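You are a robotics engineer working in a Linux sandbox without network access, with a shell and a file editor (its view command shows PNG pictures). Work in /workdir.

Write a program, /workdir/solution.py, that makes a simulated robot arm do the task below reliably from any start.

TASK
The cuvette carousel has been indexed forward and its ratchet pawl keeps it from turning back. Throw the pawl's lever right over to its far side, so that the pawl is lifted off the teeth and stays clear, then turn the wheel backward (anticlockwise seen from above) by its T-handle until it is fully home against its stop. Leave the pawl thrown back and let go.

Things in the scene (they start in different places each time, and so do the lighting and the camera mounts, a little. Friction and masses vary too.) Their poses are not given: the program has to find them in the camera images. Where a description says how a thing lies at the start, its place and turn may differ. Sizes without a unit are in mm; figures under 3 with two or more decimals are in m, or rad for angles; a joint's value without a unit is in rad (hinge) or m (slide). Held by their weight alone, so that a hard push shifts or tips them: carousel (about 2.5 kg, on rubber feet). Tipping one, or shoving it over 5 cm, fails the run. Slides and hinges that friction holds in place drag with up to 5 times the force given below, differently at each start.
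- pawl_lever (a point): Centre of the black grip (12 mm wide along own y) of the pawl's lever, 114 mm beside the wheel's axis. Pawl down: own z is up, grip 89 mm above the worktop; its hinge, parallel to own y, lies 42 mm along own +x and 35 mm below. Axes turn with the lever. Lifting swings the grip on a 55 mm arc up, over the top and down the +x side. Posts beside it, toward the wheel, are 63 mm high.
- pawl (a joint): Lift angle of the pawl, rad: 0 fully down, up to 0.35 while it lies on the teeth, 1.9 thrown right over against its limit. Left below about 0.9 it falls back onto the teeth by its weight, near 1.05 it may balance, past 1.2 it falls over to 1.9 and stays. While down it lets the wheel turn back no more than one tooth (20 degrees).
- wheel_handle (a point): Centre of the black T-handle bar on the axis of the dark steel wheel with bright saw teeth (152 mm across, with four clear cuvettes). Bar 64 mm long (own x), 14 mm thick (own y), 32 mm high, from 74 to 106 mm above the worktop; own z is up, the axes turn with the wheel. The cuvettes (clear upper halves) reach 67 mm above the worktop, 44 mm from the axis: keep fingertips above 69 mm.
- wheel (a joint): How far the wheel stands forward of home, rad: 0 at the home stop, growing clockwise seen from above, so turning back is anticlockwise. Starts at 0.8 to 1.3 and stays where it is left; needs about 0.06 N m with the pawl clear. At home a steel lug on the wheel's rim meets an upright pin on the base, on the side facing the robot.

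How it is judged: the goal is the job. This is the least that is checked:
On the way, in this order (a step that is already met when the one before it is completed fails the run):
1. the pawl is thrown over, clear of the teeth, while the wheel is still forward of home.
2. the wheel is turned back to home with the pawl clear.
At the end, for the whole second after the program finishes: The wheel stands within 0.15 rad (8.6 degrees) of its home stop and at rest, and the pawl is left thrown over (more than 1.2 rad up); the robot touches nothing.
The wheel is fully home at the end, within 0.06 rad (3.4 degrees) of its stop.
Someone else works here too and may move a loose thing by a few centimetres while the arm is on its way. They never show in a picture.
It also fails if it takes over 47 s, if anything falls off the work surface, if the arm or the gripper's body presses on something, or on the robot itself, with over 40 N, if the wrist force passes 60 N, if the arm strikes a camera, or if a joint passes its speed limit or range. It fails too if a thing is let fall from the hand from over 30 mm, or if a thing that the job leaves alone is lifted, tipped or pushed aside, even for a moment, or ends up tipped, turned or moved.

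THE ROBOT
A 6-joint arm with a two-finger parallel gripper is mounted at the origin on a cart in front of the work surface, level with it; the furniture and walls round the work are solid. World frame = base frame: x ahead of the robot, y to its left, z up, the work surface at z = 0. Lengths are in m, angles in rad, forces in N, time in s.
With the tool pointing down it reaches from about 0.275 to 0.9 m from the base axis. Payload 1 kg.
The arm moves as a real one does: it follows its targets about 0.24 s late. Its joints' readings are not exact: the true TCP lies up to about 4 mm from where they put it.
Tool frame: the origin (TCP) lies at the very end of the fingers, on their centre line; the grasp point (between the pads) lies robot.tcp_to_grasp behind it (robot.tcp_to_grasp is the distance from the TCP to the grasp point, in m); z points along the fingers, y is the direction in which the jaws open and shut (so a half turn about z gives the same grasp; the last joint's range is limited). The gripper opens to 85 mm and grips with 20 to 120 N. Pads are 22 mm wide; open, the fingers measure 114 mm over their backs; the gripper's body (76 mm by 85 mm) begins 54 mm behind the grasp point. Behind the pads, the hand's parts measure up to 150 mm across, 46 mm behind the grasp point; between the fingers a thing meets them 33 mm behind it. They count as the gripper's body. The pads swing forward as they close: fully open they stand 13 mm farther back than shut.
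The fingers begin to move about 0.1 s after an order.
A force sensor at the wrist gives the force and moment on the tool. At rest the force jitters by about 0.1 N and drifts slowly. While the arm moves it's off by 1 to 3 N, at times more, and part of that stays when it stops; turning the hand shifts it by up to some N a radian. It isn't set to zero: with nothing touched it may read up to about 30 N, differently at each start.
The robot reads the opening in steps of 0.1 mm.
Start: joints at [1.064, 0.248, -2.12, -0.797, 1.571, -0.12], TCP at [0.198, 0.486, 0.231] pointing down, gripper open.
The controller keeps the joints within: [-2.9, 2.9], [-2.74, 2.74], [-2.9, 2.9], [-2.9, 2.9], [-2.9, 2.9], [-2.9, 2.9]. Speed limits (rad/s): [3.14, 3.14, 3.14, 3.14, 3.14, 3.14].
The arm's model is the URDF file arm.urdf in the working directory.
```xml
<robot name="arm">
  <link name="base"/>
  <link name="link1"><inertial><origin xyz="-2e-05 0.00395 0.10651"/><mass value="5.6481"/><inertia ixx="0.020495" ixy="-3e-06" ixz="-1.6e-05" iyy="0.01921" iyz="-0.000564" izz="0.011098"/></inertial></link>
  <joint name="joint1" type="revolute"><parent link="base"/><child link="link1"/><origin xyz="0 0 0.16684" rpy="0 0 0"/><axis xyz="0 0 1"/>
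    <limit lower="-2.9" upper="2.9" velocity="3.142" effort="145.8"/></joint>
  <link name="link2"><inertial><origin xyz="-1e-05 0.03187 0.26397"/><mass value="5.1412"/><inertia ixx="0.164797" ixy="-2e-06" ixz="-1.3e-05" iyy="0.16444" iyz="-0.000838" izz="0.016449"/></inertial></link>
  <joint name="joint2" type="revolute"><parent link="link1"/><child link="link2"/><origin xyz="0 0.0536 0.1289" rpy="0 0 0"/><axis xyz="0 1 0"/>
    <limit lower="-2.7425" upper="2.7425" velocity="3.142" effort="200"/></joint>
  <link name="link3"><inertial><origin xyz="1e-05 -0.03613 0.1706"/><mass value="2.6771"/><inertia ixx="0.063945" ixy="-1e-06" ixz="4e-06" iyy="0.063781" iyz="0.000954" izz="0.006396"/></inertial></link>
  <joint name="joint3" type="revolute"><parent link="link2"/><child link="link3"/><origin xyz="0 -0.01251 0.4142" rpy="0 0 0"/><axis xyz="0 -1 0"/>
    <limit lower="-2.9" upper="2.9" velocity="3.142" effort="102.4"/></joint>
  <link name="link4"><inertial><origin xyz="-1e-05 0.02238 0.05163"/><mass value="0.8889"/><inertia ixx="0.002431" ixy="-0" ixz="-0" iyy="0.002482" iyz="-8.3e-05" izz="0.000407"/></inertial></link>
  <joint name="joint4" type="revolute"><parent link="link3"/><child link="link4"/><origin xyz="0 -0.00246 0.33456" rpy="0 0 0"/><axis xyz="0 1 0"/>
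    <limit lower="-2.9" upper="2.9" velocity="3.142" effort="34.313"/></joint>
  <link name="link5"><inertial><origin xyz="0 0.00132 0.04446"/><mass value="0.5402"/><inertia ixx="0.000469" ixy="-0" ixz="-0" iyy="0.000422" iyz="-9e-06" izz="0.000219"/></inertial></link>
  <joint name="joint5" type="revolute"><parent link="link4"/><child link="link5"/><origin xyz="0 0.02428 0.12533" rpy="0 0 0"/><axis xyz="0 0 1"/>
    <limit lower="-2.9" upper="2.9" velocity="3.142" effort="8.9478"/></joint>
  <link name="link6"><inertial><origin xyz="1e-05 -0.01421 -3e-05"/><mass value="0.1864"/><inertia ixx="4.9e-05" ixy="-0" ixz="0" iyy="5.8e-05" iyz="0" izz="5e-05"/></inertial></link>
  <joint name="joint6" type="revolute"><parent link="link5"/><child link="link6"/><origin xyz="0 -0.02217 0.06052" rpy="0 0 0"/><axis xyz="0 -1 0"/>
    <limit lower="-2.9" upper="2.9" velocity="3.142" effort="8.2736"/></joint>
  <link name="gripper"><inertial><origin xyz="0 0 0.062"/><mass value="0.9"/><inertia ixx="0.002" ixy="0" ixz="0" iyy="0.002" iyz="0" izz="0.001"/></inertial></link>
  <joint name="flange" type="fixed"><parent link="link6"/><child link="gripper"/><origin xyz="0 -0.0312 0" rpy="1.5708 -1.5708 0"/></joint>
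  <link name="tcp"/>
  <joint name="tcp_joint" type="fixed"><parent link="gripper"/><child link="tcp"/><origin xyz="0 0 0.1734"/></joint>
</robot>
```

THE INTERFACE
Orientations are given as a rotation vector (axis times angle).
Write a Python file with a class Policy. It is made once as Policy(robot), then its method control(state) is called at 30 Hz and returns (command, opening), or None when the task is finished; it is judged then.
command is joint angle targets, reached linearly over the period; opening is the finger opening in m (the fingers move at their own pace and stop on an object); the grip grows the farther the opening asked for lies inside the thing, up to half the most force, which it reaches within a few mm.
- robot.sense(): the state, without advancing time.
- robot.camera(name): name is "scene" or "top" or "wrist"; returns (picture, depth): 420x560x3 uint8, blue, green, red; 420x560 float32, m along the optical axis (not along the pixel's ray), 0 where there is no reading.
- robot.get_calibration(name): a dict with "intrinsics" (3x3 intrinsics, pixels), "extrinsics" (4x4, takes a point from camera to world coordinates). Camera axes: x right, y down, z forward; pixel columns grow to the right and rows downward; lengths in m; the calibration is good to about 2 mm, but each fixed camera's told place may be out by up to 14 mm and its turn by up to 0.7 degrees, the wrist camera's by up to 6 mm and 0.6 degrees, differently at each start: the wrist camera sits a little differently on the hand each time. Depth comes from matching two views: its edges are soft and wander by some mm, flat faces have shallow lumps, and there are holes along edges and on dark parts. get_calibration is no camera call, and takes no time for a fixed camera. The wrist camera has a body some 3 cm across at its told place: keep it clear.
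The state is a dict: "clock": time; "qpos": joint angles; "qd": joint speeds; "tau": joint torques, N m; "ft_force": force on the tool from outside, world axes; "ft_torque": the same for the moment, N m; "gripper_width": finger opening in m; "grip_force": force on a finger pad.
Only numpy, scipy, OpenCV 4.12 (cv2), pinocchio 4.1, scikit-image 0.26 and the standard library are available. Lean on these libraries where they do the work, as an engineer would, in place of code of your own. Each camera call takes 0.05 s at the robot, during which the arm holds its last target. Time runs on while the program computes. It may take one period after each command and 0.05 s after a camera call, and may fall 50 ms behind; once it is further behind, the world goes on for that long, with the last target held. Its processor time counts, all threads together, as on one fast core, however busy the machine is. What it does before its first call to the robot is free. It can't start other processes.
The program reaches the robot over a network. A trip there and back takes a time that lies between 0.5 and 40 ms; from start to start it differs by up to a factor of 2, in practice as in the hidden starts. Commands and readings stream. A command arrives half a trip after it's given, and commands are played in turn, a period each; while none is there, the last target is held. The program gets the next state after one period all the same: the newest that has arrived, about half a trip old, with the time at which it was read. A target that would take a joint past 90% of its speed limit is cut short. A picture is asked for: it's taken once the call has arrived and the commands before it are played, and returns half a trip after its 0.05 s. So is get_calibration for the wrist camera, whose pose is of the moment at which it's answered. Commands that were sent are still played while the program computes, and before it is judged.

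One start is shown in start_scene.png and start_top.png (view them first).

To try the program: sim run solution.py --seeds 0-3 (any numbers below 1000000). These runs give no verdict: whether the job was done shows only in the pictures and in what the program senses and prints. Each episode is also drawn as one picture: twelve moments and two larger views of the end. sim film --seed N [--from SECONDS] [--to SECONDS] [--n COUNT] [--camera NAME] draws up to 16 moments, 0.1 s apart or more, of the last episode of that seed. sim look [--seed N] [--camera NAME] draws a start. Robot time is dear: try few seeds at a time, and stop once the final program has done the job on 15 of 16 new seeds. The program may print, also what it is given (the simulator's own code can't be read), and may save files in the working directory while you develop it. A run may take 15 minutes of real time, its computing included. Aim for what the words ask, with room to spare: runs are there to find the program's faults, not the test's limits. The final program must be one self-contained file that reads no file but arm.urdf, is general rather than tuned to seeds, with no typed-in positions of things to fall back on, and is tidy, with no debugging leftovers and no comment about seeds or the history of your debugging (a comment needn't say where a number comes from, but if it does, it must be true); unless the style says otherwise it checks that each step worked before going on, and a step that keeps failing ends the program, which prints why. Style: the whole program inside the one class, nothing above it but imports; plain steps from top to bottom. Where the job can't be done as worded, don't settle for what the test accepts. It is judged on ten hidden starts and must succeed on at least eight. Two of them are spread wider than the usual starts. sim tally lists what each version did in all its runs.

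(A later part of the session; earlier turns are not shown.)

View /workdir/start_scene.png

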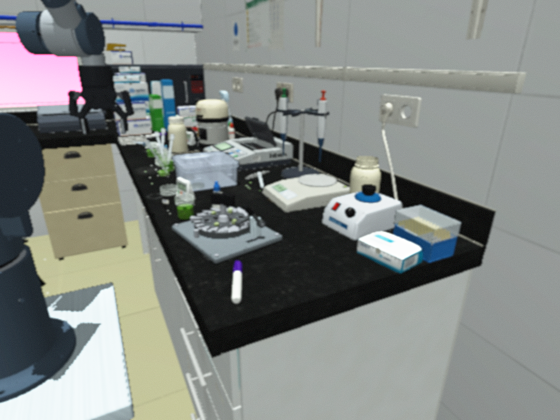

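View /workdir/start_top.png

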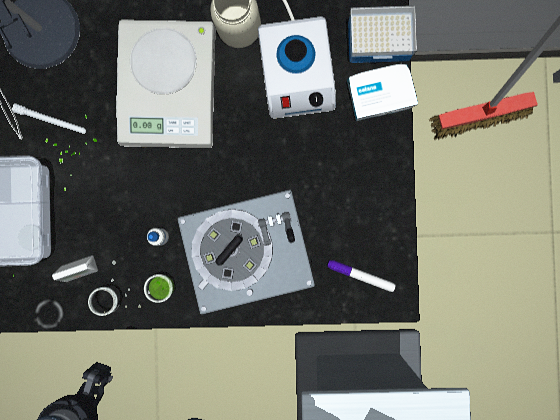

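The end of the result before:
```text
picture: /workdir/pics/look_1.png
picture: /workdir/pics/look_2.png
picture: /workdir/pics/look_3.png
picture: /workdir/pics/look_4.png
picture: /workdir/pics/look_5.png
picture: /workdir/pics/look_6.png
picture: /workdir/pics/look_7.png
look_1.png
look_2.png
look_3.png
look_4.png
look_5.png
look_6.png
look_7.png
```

```bash
cd /workdir; python -c "
import cv2,numpy as np
a=[cv2.imread(f'pics/look_{i}.png') for i in range(1,8)];print([x.shape for x in a])
cv2.imwrite('/tmp/a.png',np.vstack([np.hstack(a[:3]),np.hstack(a[3:6])]))"
```

View /tmp/a.png

View /workdir/pics/look_7.png

```text
[(420, 560, 3), (420, 560, 3), (420, 560, 3), (420, 560, 3), (420, 560, 3), (420, 560, 3), (420, 560, 3)]
```

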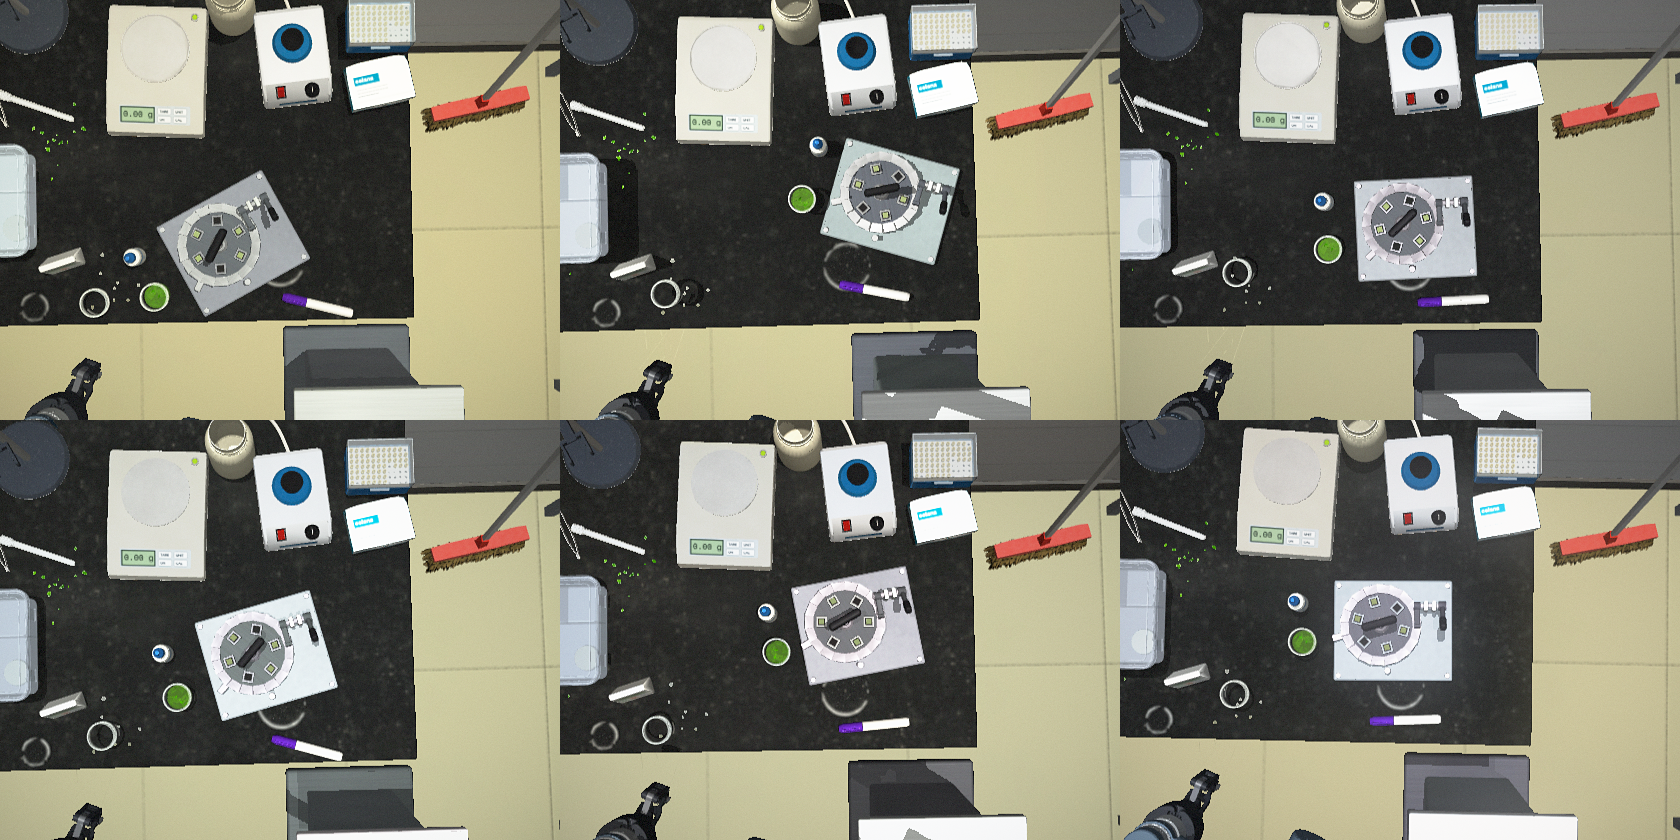

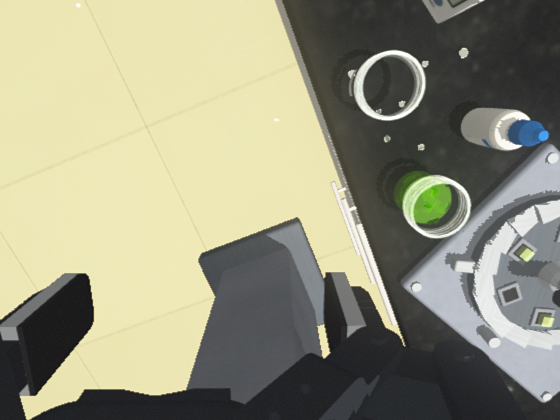

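```bash
cd /workdir; mkdir -p data; cat > grab.py <<'E'
import numpy as np, pickle, os, time
class Policy:
    def __init__(s, robot): s.r=robot
    def control(s, st):
        d={'st':st,'g':s.r.tcp_to_grasp}
        for n in ('top','scene','wrist'):
            d[n]=(*s.r.camera(n), s.r.get_calibration(n))
        k=len([f for f in os.listdir('data') if f.startswith('g')])
        pickle.dump(d,open(f'data/g{k}.pkl','wb'))
        print(k,st,d['g'],[d[n][2] for n in ('top','scene','wrist')])
        return None
E
time sim run grab.py --seeds 1-3
```

```text
seed 1: ran (1.48 s)
  peaks (forces smoothed over 0.04 s; joint_speed as a share of its limit): {'wrist_N': 0.62, 'joint_speed': 0.01}
  printed:
    1 {'clock': 0.0, 'qpos': array([ 1.06392188,  0.25332562, -2.12681319, -0.79089349,  1.5708188 ,
           -0.12009401]), 'qd': array([-0.00167468,  0.01492606, -0.02185477,  0.01913103, -0.00097753,
            0.00038957]), 'tau': array([-5.51435124e-02, -2.11440028e+01,  1.20474462e+01, -3.42259485e+00,
            9.55427269e-03,  9.37606014e-03]), 'ft_force': array([  2.49505851, -15.2448385 ,  -7.00086131]), 'ft_torque': array([-0.16887829,  0.06163931, -0.18716773]), 'grip_force': 0.0, 'gripper_width': 0.08536} 0.0187 [{'intrinsics': array([[745.49411362,   0.        , 290.50946293],
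           [  0.        , 745.49411362, 207.20950608],
           [  0.        ,   0.        ,   1.        ]]), 'extrinsics': array([[-1.90264820e-02, -9.99557386e-01,  2.28697248e-02,
             4.50038269e-01],
           [-9.99818650e-01,  1.90028977e-02, -1.24814707e-03,
             1.77765462e-01],
           [ 8.13003584e-04, -2.28893253e-02, -9.99737674e-01,
             1.39399108e+00],
           [ 0.00000000e+00,  0.00000000e+00,  0.00000000e+00,
             1.00000000e+00]])}, {'intrinsics': array([[367.0648403 ,   0.        , 276.98779778],
           [  0.        , 367.0648403 , 215.61493231],
           [  0.        ,   0.        ,   1.        ]]), 'extrinsics': array([[ 0.90726403, -0.15184093,  0.39219422,  0.19588482],
           [-0.42055392, -0.32195875,  0.84821988, -0.54889547],
           [-0.00252414, -0.9344982 , -0.35595889,  0.38587033],
           [ 0.        ,  0.        ,  0.        ,  1.        ]])}, {'intrinsics': array([[385.36637281,   0.        , 277.71086608],
           [  0.        , 385.36637281, 205.61206894],
           [  0.        ,   0.        ,   1.        ]]), 'extrinsics': array([[ 0.92652468, -0.36030347, -0.10832097,  0.24155373],
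           [-0.37622508, -0.88925503, -0.26015415,  0.53692977],
           [-0.00259053,  0.2817923 , -0.95947193,  0.36452352],
           [ 0.        ,  0.        ,  0.        ,  1.        ]])}]
seed 2: ran (1.47 s)
  peaks (forces smoothed over 0.04 s; joint_speed as a share of its limit): {'wrist_N': 0.62, 'joint_speed': 0.01}
  printed:
    2 {'clock': 0.0, 'qpos': array([ 1.06393866,  0.25332605, -2.12680517, -0.79088224,  1.57080524,
           -0.12008401]), 'qd': array([-0.00175142,  0.01454189, -0.02093805,  0.01937864, -0.00127567,
           -0.00059976]), 'tau': array([-5.72740468e-02, -2.11528090e+01,  1.20421113e+01, -3.42427764e+00,
           -5.78838889e-04, -7.12351607e-03]), 'ft_force': array([ -0.61657022,  -5.9811847 , -23.26207349]), 'ft_torque': array([ 0.20851   ,  0.31419654, -0.08559256]), 'grip_force': 0.0, 'gripper_width': 0.08536} 0.0187 [{'intrinsics': array([[745.49411362,   0.        , 290.50946293],
           [  0.        , 745.49411362, 207.20950608],
           [  0.        ,   0.        ,   1.        ]]), 'extrinsics': array([[-0.03069203, -0.99834979,  0.04853552,  0.44332333],
           [-0.99950823,  0.0309674 ,  0.00493177,  0.16641505],
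           [-0.00642665, -0.04836029, -0.99880928,  1.43179804],
           [ 0.        ,  0.        ,  0.        ,  1.        ]])}, {'intrinsics': array([[367.0648403 ,   0.        , 276.98779778],
           [  0.        , 367.0648403 , 215.61493231],
           [  0.        ,   0.        ,   1.        ]]), 'extrinsics': array([[ 0.91087176, -0.14744756,  0.3854502 ,  0.16902426],
           [-0.41268111, -0.33139615,  0.84845205, -0.56347122],
           [ 0.00263453, -0.93189903, -0.36270822,  0.39152329],
           [ 0.        ,  0.        ,  0.        ,  1.        ]])}, {'intrinsics': array([[385.36637281,   0.        , 277.71086608],
           [  0.        , 385.36637281, 205.61206894],
           [  0.        ,   0.        ,   1.        ]]), 'extrinsics': array([[ 0.92652702, -0.36037884, -0.10804991,  0.24159019],
           [-0.37621981, -0.88939757, -0.25967406,  0.53699531],
           [-0.00251829,  0.28124555, -0.95963253,  0.36477619],
           [ 0.        ,  0.        ,  0.        ,  1.        ]])}]
seed 3: ran (1.47 s)
  peaks (forces smoothed over 0.04 s; joint_speed as a share of its limit): {'wrist_N': 0.62, 'joint_speed': 0.01}
  printed:
    0 {'clock': 0.0, 'qpos': array([ 1.06392657,  0.2533238 , -2.12681762, -0.79088366,  1.57083558,
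           -0.12010058]), 'qd': array([-0.00185275,  0.01512503, -0.021262  ,  0.01950112, -0.00177006,
           -0.00045526]), 'tau': array([-6.56355598e-02, -2.11676043e+01,  1.20398606e+01, -3.41306955e+00,
            4.13545654e-03, -1.35985518e-03]), 'ft_force': array([ 7.58787958, -0.15370483,  0.46798548]), 'ft_torque': array([-0.00273925, -0.09958966, -0.04834667]), 'grip_force': 0.0, 'gripper_width': 0.08536} 0.0187 [{'intrinsics': array([[745.49411362,   0.        , 290.50946293],
           [  0.        , 745.49411362, 207.20950608],
           [  0.        ,   0.        ,   1.        ]]), 'extrinsics': array([[-0.01221034, -0.9994581 ,  0.03056824,  0.45764276],
           [-0.99992418,  0.01215582, -0.0019685 ,  0.16648697],
           [ 0.00159585, -0.03058996, -0.99953074,  1.42502728],
           [ 0.        ,  0.        ,  0.        ,  1.        ]])}, {'intrinsics': array([[367.0648403 ,   0.        , 276.98779778],
           [  0.        , 367.0648403 , 215.61493231],
           [  0.        ,   0.        ,   1.        ]]), 'extrinsics': array([[ 0.92184693, -0.11516342,  0.37004814,  0.18118031],
           [-0.38660678, -0.33998432,  0.85728983, -0.54998835],
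           [ 0.02708214, -0.93335312, -0.35793646,  0.39636642],
           [ 0.        ,  0.        ,  0.        ,  1.        ]])}, {'intrinsics': array([[385.36637281,   0.        , 277.71086608],
           [  0.        , 385.36637281, 205.61206894],
           [  0.        ,   0.        ,   1.        ]]), 'extrinsics': array([[ 0.92652702, -0.36037884, -0.10804991,  0.24159471],
           [-0.37621981, -0.88939757, -0.25967406,  0.53699853],
           [-0.00251829,  0.28124555, -0.95963253,  0.36476823],
           [ 0.        ,  0.        ,  0.        ,  1.        ]])}]
3 run

real	0m17.390s
user	0m0.052s
sys	0m0.024s
```

```bash
cd /workdir; cat > v.py <<'E'
import numpy as np,cv2,pickle,pinocchio as pin
np.set_printoptions(precision=4,suppress=True)
def cloud(im,d,c):
    K=c['intrinsics'];T=c['extrinsics'];v,u=np.indices(d.shape)
    P=np.stack([(u-K[0,2])/K[0,0]*d,(v-K[1,2])/K[1,1]*d,d],-1)@T[:3,:3].T+T[:3,3]
    return P
def hm(im,d,c,lo=-0.01,hi=0.12):
    P=cloud(im,d,c);z=P[...,2]
    o=cv2.applyColorMap(np.uint8(np.clip((z-lo)/(hi-lo),0,1)*255),cv2.COLORMAP_TURBO);o[d==0]=0
    return o
m=pin.buildModelFromUrdf('arm.urdf');dt=m.createData()
def fk(q):
    pin.framesForwardKinematics(m,dt,q);return dt.oMf[m.getFrameId('tcp')].homogeneous.copy()
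E
python -c "
from v import *
rows=[]
for k in range(3):
    d=pickle.load(open(f'data/g{k}.pkl','rb'))
    rows.append(np.hstack([hm(*d['top']),hm(*d['scene']),hm(*d['wrist'],hi=0.3)]))
    T=fk(d['st']['qpos']);print(T,np.linalg.inv(T)@d['wrist'][2]['extrinsics'])
cv2.imwrite('/tmp/a.png',np.vstack(rows))
"
```

View /tmp/a.png

```text
[[ 0.3771  0.9261 -0.009   0.1956]
 [ 0.926  -0.3772 -0.0161  0.4819]
 [-0.0183 -0.0023 -0.9998  0.2244]
 [ 0.      0.      0.      1.    ]] [[ 0.0011 -0.9646 -0.2636  0.0658]
 [ 1.      0.0011  0.0001  0.0215]
 [ 0.0002 -0.2636  0.9646 -0.1417]
 [ 0.      0.      0.      1.    ]]
[[ 0.3771  0.9261 -0.009   0.1956]
 [ 0.926  -0.3772 -0.0161  0.4819]
 [-0.0183 -0.0022 -0.9998  0.2244]
 [ 0.      0.      0.      1.    ]] [[ 0.0011 -0.9645 -0.2642  0.0657]
 [ 1.      0.0011 -0.      0.0215]
 [ 0.0003 -0.2642  0.9645 -0.1414]
 [ 0.      0.      0.      1.    ]]
[[ 0.3771  0.9261 -0.009   0.1956]
 [ 0.926  -0.3772 -0.0161  0.4819]
 [-0.0183 -0.0022 -0.9998  0.2244]
 [ 0.      0.      0.      1.    ]] [[ 0.0011 -0.9646 -0.2636  0.0658]
 [ 1.      0.0011  0.      0.0215]
 [ 0.0003 -0.2636  0.9646 -0.1417]
 [ 0.      0.      0.      1.    ]]
```

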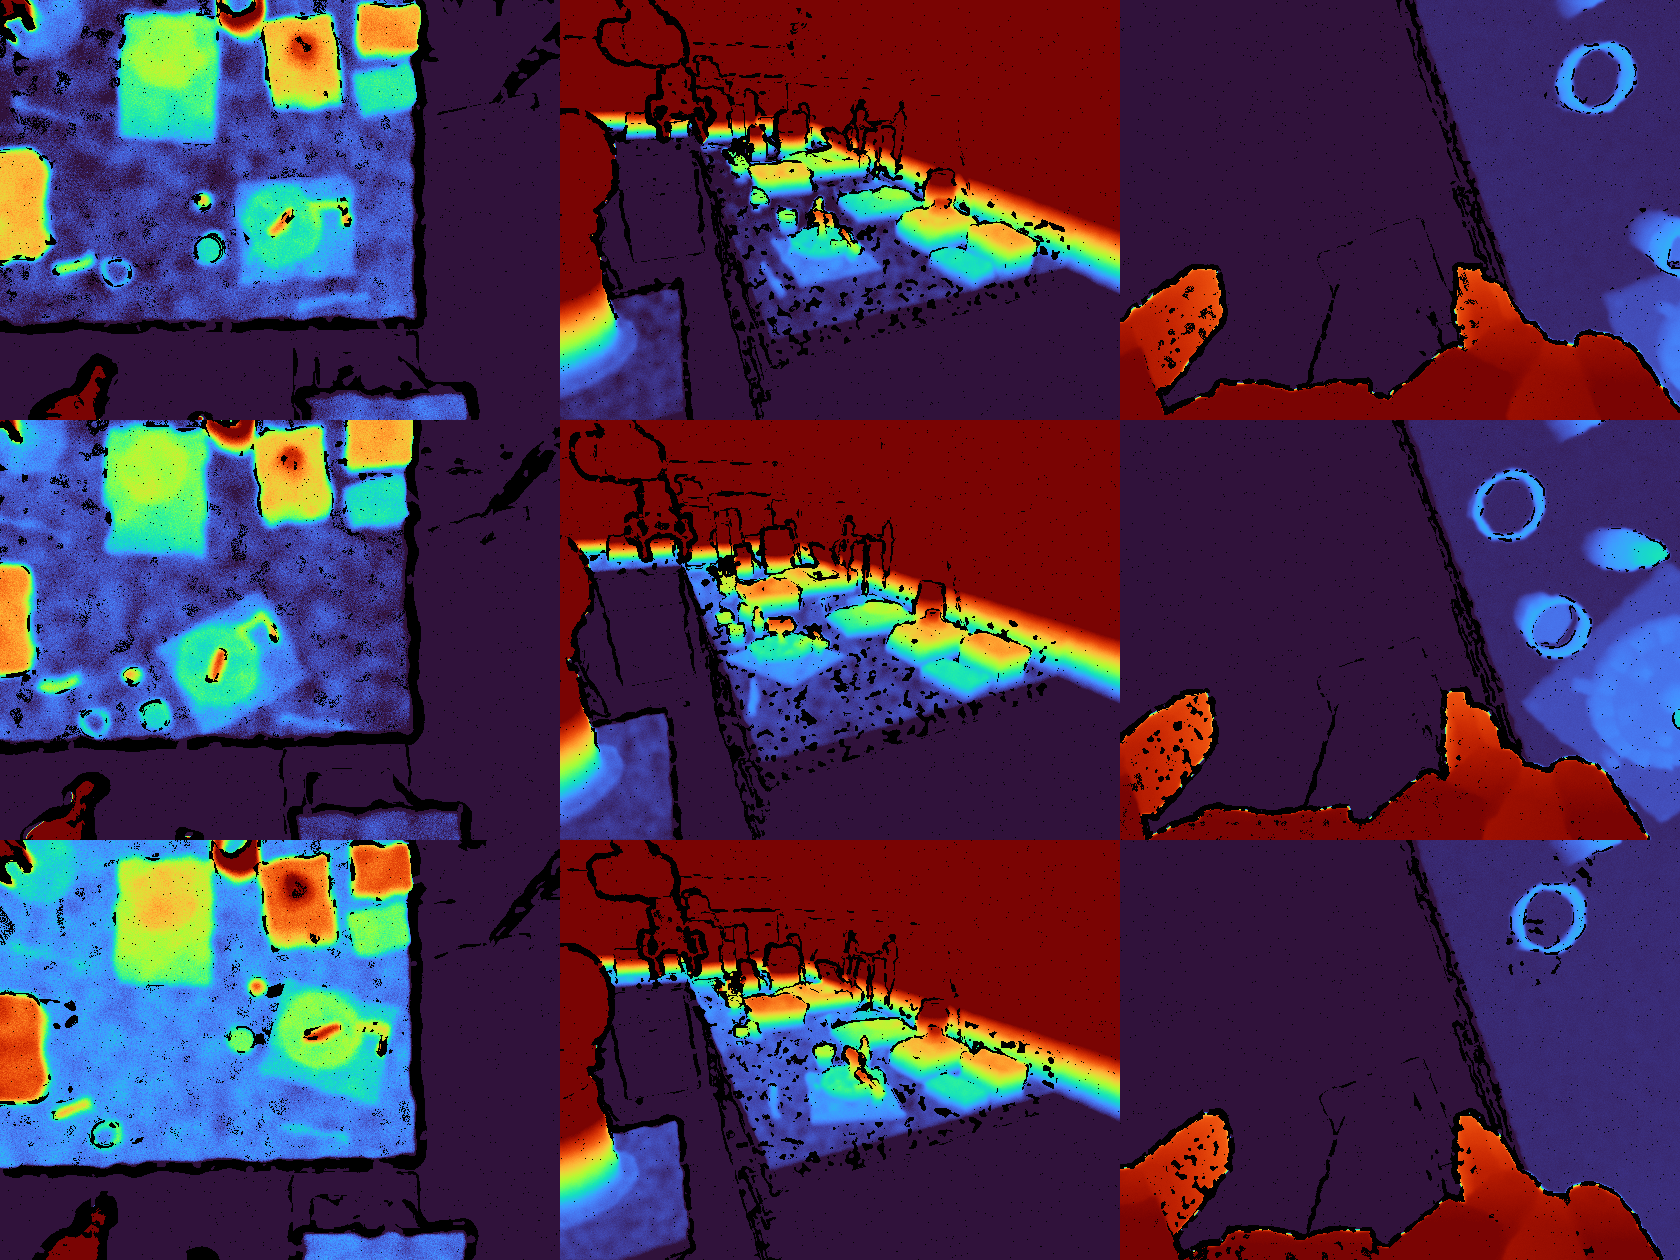

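```bash
cd /workdir; cat > explore.py <<'E'
import numpy as np, cv2, pickle, pinocchio as pin, os, time
from scipy.spatial.transform import Rotation as Rot
class Policy:
    def __init__(s, robot):
        s.robot=robot; s.model=pin.buildModelFromUrdf('arm.urdf'); s.data=s.model.createData(); s.tcp=s.model.getFrameId('tcp')
        s.steps=s.job(); s.opening=0.085
    def control(s, st):
        s.state=st
        return next(s.steps,None)
    def fk(s,q):
        pin.framesForwardKinematics(s.model,s.data,q); return s.data.oMf[s.tcp].copy()
    def ik(s,p,yaw,q):
        c,n=np.cos(yaw),np.sin(yaw); G=pin.SE3(np.array([[c,n,0],[n,-c,0],[0,0,-1.]]),np.array(p,float)); q=q.copy()
        for _ in range(30):
            e=pin.log6(s.fk(q).actInv(G)).vector
            if np.abs(e).max()<1e-6: break
            J=pin.computeFrameJacobian(s.model,s.data,q,s.tcp); q+=np.linalg.solve(J.T@J+1e-6*np.eye(6),J.T@e)
        return q
    def move(s,p,yaw,T):
        P=s.fk(s.q); p0=P.translation; y0=np.arctan2(P.rotation[1,0],P.rotation[0,0]); n=int(T*30)
        for i in range(1,n+1):
            u=i/n;u=u**3*(10-15*u+6*u*u)
            s.q=s.ik(p0+(np.array(p)-p0)*u,y0+(yaw-y0)*u,s.q); yield from s.wait(1/30)
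    def wait(s,T):
        for _ in range(round(T*30)):
            s.log.append((dict(s.state),s.q.copy(),s.opening)); yield s.q.copy(),s.opening
    def coarse(s,im,d,c):
        K=c['intrinsics'];T=c['extrinsics'];v,u=np.indices(d.shape)
        z=(np.stack([(u-K[0,2])/K[0,0]*d,(v-K[1,2])/K[1,1]*d,d],-1)@T[2,:3]+T[2,3]).astype(np.float32)
        z=z[tuple(__import__('scipy.ndimage').ndimage.distance_transform_edt(d==0,return_distances=False,return_indices=True))]
        px=(T[2,3]-0.04)/K[0,0]; n=int(0.095/px); r=np.hypot(*np.mgrid[-n:n+1,-n:n+1])*px
        th=np.select([r<0.012,r<0.076],[0.09,0.04],0.012).astype(np.float32)
        tg=np.select([r<0.012,r<0.06,r<0.076],[0.1,0.45,0.9],0.6).astype(np.float32)
        g=cv2.cvtColor(im,cv2.COLOR_BGR2GRAY).astype(np.float32)
        sc=cv2.matchTemplate(np.clip(z,-0.03,0.15),th,cv2.TM_CCOEFF_NORMED)+cv2.matchTemplate(g,tg,cv2.TM_CCOEFF_NORMED)
        _,m,_,l=cv2.minMaxLoc(sc); s2=cv2.circle(sc.copy(),l,25,0,-1).max()
        ray=T[:3,:3]@np.linalg.solve(K,[l[0]+n,l[1]+n,1]); p=T[:3,3]+ray*(0.04-T[2,3])/ray[2]
        print('coarse',p,m,s2); return p
    def snap(s,name='wrist'):
        x=(*s.robot.camera(name),s.robot.get_calibration(name)); s.pics.append((name,x,s.robot.sense())); return x
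    def job(s):
        s.log=[];s.pics=[]
        s.q=s.state['qpos'].copy()
        p=s.coarse(*s.snap('top'))
        yield from s.move([p[0]-0.03,p[1],0.21],0,2.0); yield from s.wait(0.6); s.snap()
        s.opening=0.0
        yield from s.move([p[0]-0.03,p[1],0.15],0,1.0); yield from s.wait(0.6); s.snap()
        s.opening=0.04
        yield from s.move([p[0]-0.03,p[1]-0.11,0.14],0,1.0); yield from s.wait(0.6); s.snap()
        s.opening=0.085
        yield from s.move([p[0],p[1]-0.02,0.2],-1.57,1.5); yield from s.wait(0.6); s.snap()
        pickle.dump((s.pics,s.log),open(f'data/e_{p[0]:.3f}_{p[1]:.3f}.pkl','wb'))
E
python -c "
import explore,pickle
P=explore.Policy(None)
for k in range(3): P.coarse(*pickle.load(open(f'data/g{k}.pkl','rb'))['top'])
" && sim run explore.py --seeds 1-2; ls data
```

```text
coarse [0.46899338 0.17994476 0.04      ] 1.1833237409591675 0.7640419
coarse [0.41675031 0.30889137 0.04      ] 1.2078579664230347 0.6719337
coarse [0.53771517 0.11727505 0.04      ] 1.3050553798675537 0.7566786
seed 1: ran (9.55 s)
  peaks (forces smoothed over 0.04 s; joint_speed as a share of its limit): {'wrist_N': 0.62, 'joint_speed': 0.64}
  printed:
    coarse [0.41675031 0.30889137 0.04      ] 1.2078579664230347 0.6719337
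seed 2: ran (9.52 s)
  peaks (forces smoothed over 0.04 s; joint_speed as a share of its limit): {'wrist_N': 0.88, 'joint_speed': 0.65}
  printed:
    coarse [0.53771517 0.11727505 0.04      ] 1.3050553798675537 0.7566786
seed 1 drawn, picture: /workdir/pics/film_5_1.png
seed 2 drawn, picture: /workdir/pics/film_5_2.png
2 run
e_0.417_0.309.pkl
e_0.538_0.117.pkl
g0.pkl
g1.pkl
g2.pkl
```

```bash
cd /workdir; python -c "
from v import *
import glob
for j,f in enumerate(sorted(glob.glob('data/e_*'))):
    pics,log=pickle.load(open(f,'rb'))
    cv2.imwrite(f'/tmp/a{j}.png',np.vstack([np.hstack([x[0] for n,x,s in pics[1:]]),np.hstack([hm(*x,hi=0.16) for n,x,s in pics[1:]])]))
    for n,x,s in pics[1:]: print(fk(s['qpos'])[:3,3],s['gripper_width'],s['clock'],s['ft_force'],s['ft_torque'])
"
```

View /tmp/a0.png

View /tmp/a1.png

```text
[0.3867 0.3089 0.21  ] 0.08503000000000001 2.725 [  0.6238 -15.2637  -7.2917] [-0.0611  0.1194 -0.2404]
[0.3868 0.309  0.1502] 0.0 4.4 [  0.6202 -15.2363  -7.0135] [-0.0581  0.1177 -0.2367]
[0.3868 0.199  0.14  ] 0.04004 6.075 [  0.6107 -15.325   -6.9529] [-0.0628  0.1126 -0.2432]
[0.4167 0.2887 0.1999] 0.08503000000000001 8.25 [  0.1795 -13.1516  -7.0798] [ 0.0377 -0.0245  0.065 ]
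[0.5076 0.1174 0.21  ] 0.08503000000000001 2.725 [ -1.0608  -6.3043 -23.4116] [ 0.3913 -0.0386 -0.0063]
[0.5078 0.1173 0.1502] 0.0 4.3917 [ -1.0999  -6.5214 -23.1262] [ 0.3893 -0.0303 -0.0021]
[0.5077 0.0074 0.14  ] 0.04004 6.0583 [ -1.2536  -6.5144 -23.1032] [ 0.3881 -0.0319 -0.011 ]
[0.5376 0.0971 0.1997] 0.08503000000000001 8.2167 [ -1.7244  -5.8561 -23.3003] [ 0.003 -0.359  0.091]
```

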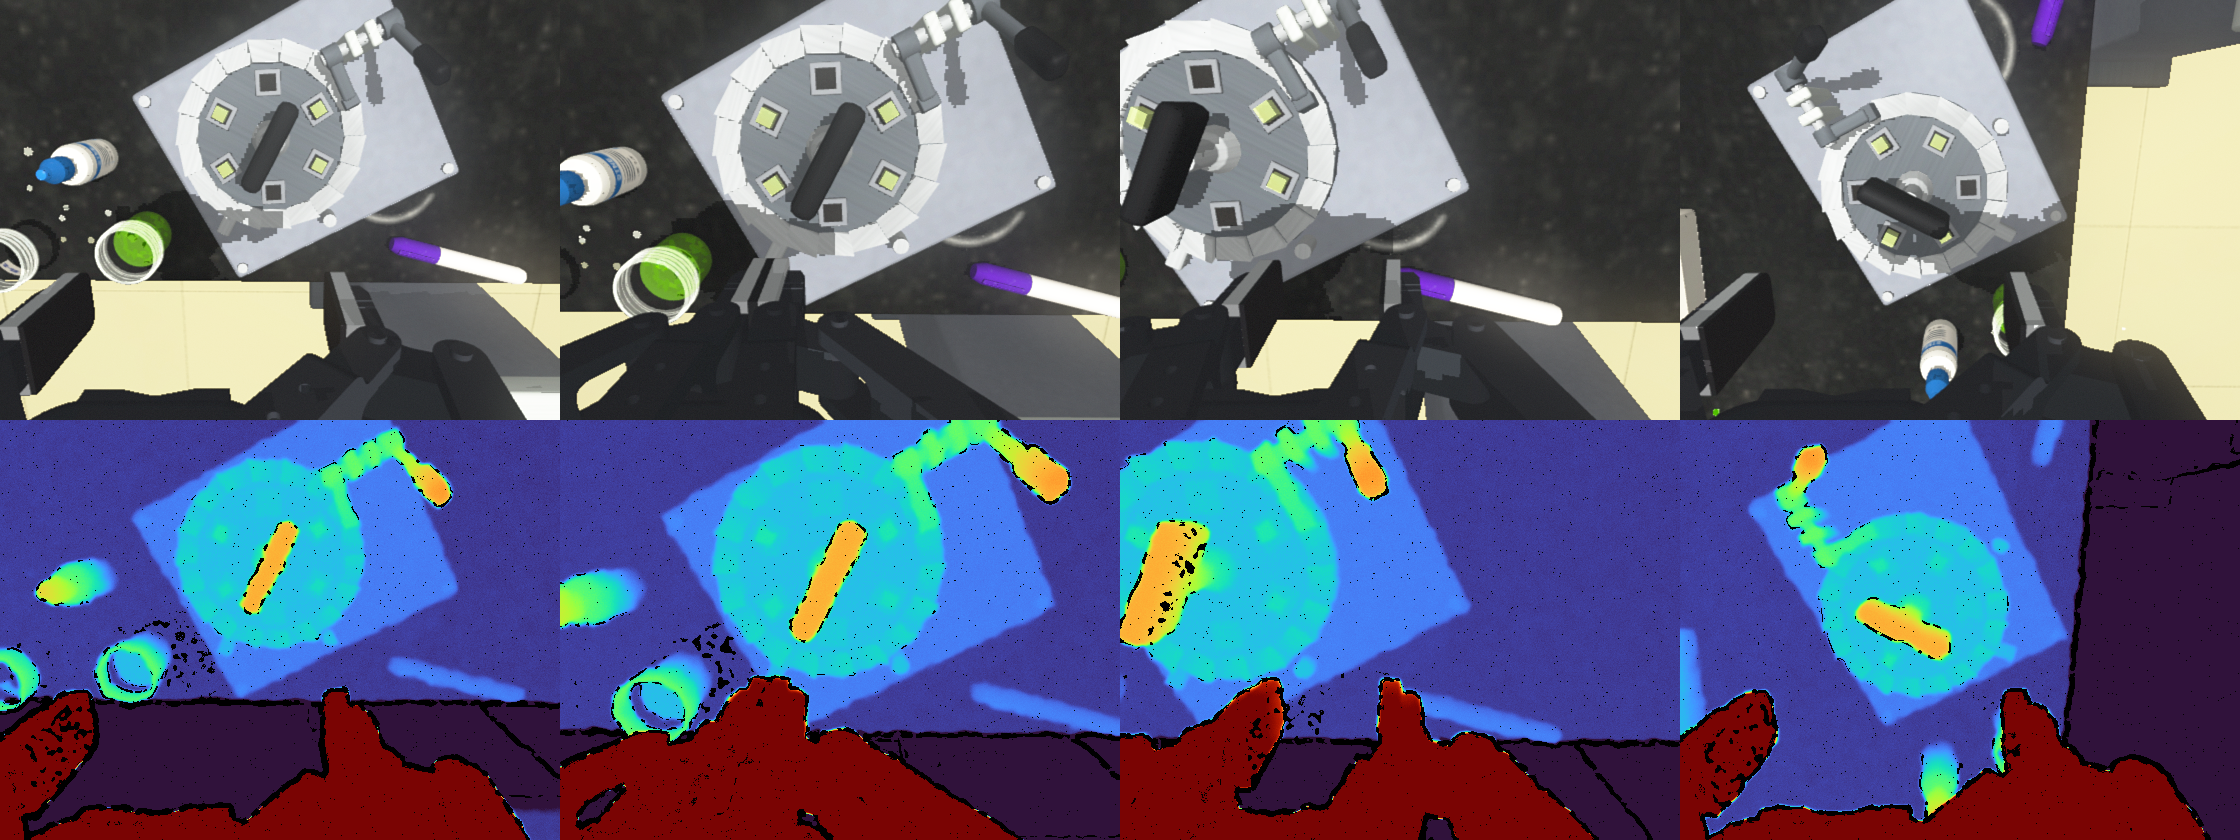

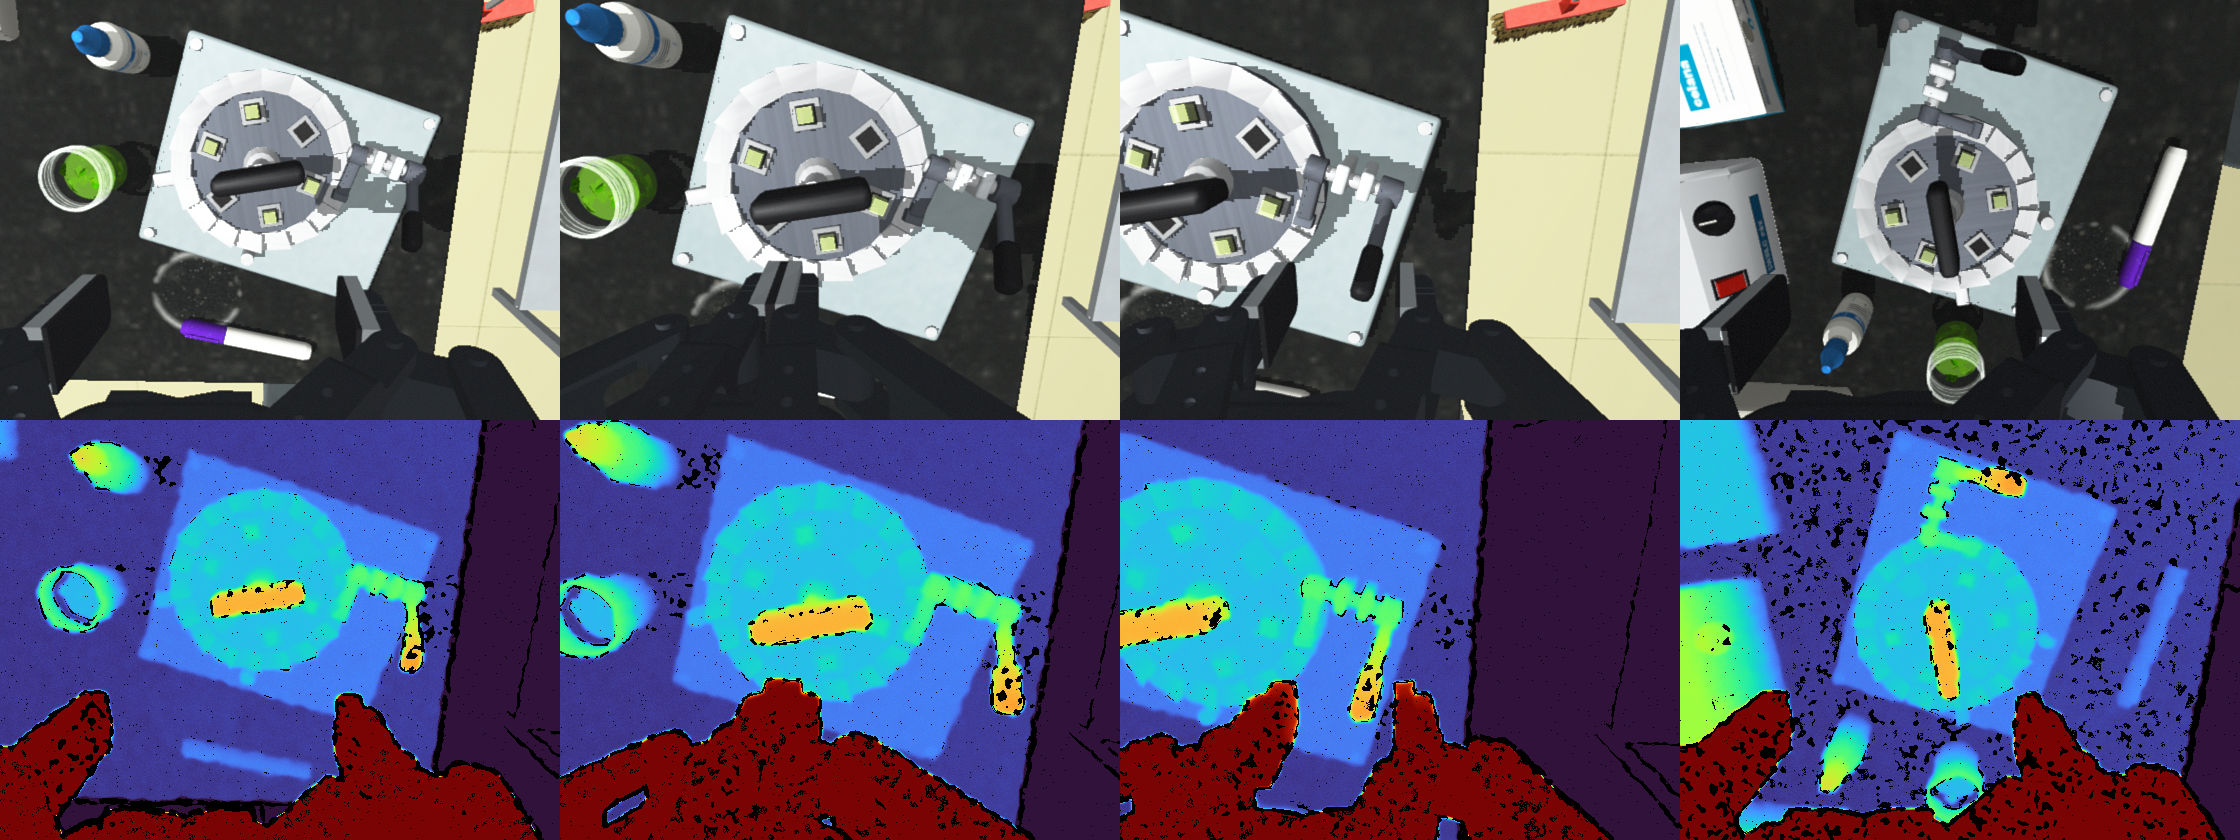

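```bash
cd /workdir; cat > m.py <<'E'
from v import *
import glob
from scipy import ndimage as nd
outs=[]
for j,f in enumerate(sorted(glob.glob('data/e_*'))):
    pics,log=pickle.load(open(f,'rb'))
    for i in (1,2,4):
        n,x,s=pics[i];P=cloud(*x);ok=x[1]>0;z=P[...,2]
        h,e=np.histogram(z[ok],bins=np.arange(-.02,.13,.001));
        pk=[(round(e[k]+.0005,4),h[k]) for k in range(2,len(h)-2) if h[k]==h[k-2:k+3].max() and h[k]>150]
        z0=np.median(z[ok&(abs(z)<.009)])
        Q=P[ok&(abs(z-z0)<.004)];pl=np.linalg.lstsq(np.c_[Q[:,:2]-Q[:,:2].mean(0),np.ones(len(Q))],Q[:,2],rcond=None)[0]
        z=z-((P[...,:2]-Q[:,:2].mean(0))@pl[:2]+pl[2])
        print(j,i,pl,[(float(round(a-z0,4)),int(b)) for a,b in pk])
        def big(m):
            l,k=nd.label(m);return l==np.argmax(np.bincount(l.ravel())[1:])+1
        W=big(ok&(z>.028)&(z<.056));c,r=cv2.minEnclosingCircle(P[W][:,:2].astype('f4'))
        H=big(ok&(z>.095)&(z<.115));rh=cv2.minAreaRect(P[H][:,:2].astype('f4')*1000);print(' handle',rh,np.percentile(z[H],[50,90]))
        B=big(ok&(z>.011)&(z<.02));rb=cv2.minAreaRect(P[B][:,:2].astype('f4')*1000);print(' plate',rb)
        yaw=np.radians((rb[2]+45)%90-45);R=np.array([[np.cos(yaw),-np.sin(yaw)],[np.sin(yaw),np.cos(yaw)]])
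        L=(P[...,:2]-np.array(rh[0])/1000)@R
        print(' plate centre',(np.array(rb[0])-rh[0])@R)
        S=2400;im=np.zeros((560,680,3),np.uint8);hh=im.copy();m=ok&(z<.125)&(z>-.01);o=np.argsort(z[m])
        uu=(260-L[m][o,1]*S).astype(int);vv=(280-L[m][o,0]*S).astype(int);cc=x[0][m][o]
        for a in (-1,0,1):
          for b in (-1,0,1):
            k=(uu+a>=0)&(uu+a<680)&(vv+b>=0)&(vv+b<560);im[vv[k]+b,uu[k]+a]=cc[k]
        for g in range(-160,120,20):
            cv2.line(im,(int(260-g*2.4),0),(int(260-g*2.4),8),(0,0,255));cv2.putText(im,str(g),(int(250-g*2.4),20),0,.35,(0,255,255))
            cv2.putText(im,str(g),(0,int(284-g*2.4)),0,.35,(0,255,255))
            for g2 in range(-120,120,20): cv2.circle(im,(int(260-g*2.4),int(280-g2*2.4)),1,(0,0,255),-1)
        outs.append(im)
        if i==2:
            m=ok&(abs(L[...,1]+.114)<.012)&(z>0.005)&(z<.125);sv=np.zeros((500,700,3),np.uint8)+(255,200,200)
            sv=sv.astype('u1')
            for (a,b),zz,c in zip(L[m],z[m],x[0][m]): 
                if abs(a-.03)<.07: cv2.circle(sv,(int(200+a*5000),int(620-zz*5000)),1,c.tolist(),-1)
            for g in range(-40,100,10):
                for g2 in range(30,130,10): cv2.circle(sv,(200+g*5,620-g2*5),1,(0,0,255),-1);cv2.putText(sv,str(g2),(0,624-g2*5),0,.35,(0,0,0))
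                cv2.putText(sv,str(g),(195+g*5,495),0,.35,(0,0,0))
            cv2.imwrite(f'/tmp/s{j}.png',sv)
cv2.imwrite('/tmp/a.png',np.vstack([np.hstack(outs[:3]),np.hstack(outs[3:])]))
cv2.imwrite('/tmp/b.png',np.hstack([cv2.imread(f'/tmp/s{j}.png') for j in range(2)]))
E
python m.py
```

View /tmp/a.png

View /tmp/b.png

```text
0 1 [-0.0021  0.0026 -0.0001] [(-0.0004, 31855), (0.0166, 9497), (0.0276, 244), (0.0346, 5190), (0.0476, 320), (0.0606, 580), (0.1056, 531)]
 handle ((421.925048828125, 293.30908203125), (14.18487548828125, 63.459781646728516), 64.76021575927734) [0.1056 0.1069]
 plate ((423.62969970703125, 269.25384521484375), (191.15493774414062, 227.25355529785156), 27.343162536621094)
 plate centre [ -9.5348 -22.1506]
0 2 [-0.0025  0.0024  0.    ] [(0.0005, 27435), (0.0165, 13020), (0.0345, 7876), (0.0475, 402), (0.0555, 550), (0.0625, 738), (0.1055, 1054)]
 handle ((421.7407531738281, 293.34429931640625), (13.958057403564453, 65.072509765625), 63.05924606323242) [0.1056 0.1068]
 plate ((400.5277404785156, 246.9835662841797), (131.72576904296875, 208.00689697265625), 27.7642879486084)
 plate centre [-40.3673 -31.1415]
0 4 [0.0023 0.0015 0.0004] [(0.0001, 29781), (0.0161, 10894), (0.0341, 4566), (0.0481, 225), (0.0581, 269), (0.0621, 318), (0.1051, 523)]
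 handle ((430.894287109375, 292.9466857910156), (16.485553741455078, 63.742942810058594), 63.405765533447266) [0.105  0.1066]
 plate ((431.9955139160156, 267.8219909667969), (190.8422393798828, 226.44654846191406), 27.54762840270996)
 plate centre [-10.6434 -22.7855]
1 1 [ 0.0004 -0.0044 -0.0003] [(-0.0002, 31216), (0.0168, 8638), (0.0258, 258), (0.0348, 4653), (0.0478, 302), (0.0598, 473), (0.1058, 521)]
 handle ((521.8240966796875, 109.93815612792969), (15.296915054321289, 61.559967041015625), 10.240626335144043) [0.1048 0.1061]
 plate ((473.7698974609375, 101.28227996826172), (225.92398071289062, 126.6163330078125), 72.76883697509766)
 plate centre [-43.3333 -22.5024]
1 2 [ 0.0007 -0.0042 -0.0003] [(-0.0002, 24955), (0.0168, 11833), (0.0348, 6386), (0.0478, 430), (0.0608, 679), (0.0828, 151), (0.0928, 154), (0.1058, 915)]
 handle ((521.9240112304688, 110.70648193359375), (15.881996154785156, 62.82517623901367), 10.122496604919434) [0.1049 0.1062]
 plate ((504.98931884765625, 92.18228149414062), (225.80455017089844, 190.3102264404297), 72.0156021118164)
 plate centre [-10.3878 -22.8478]
1 4 [-0.0039 -0.0004  0.0002] [(0.0002, 28521), (0.0162, 10153), (0.0252, 441), (0.0342, 7576), (0.0612, 578), (0.0742, 1040), (0.1052, 592)]
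 handle ((525.8466796875, 117.32000732421875), (14.27606201171875, 64.58383178710938), 10.67198371887207) [0.1049 0.1062]
 plate ((483.52691650390625, 106.9273681640625), (225.2454071044922, 135.49237060546875), 72.20475006103516)
 plate centre [-37.1188 -22.829 ]
```

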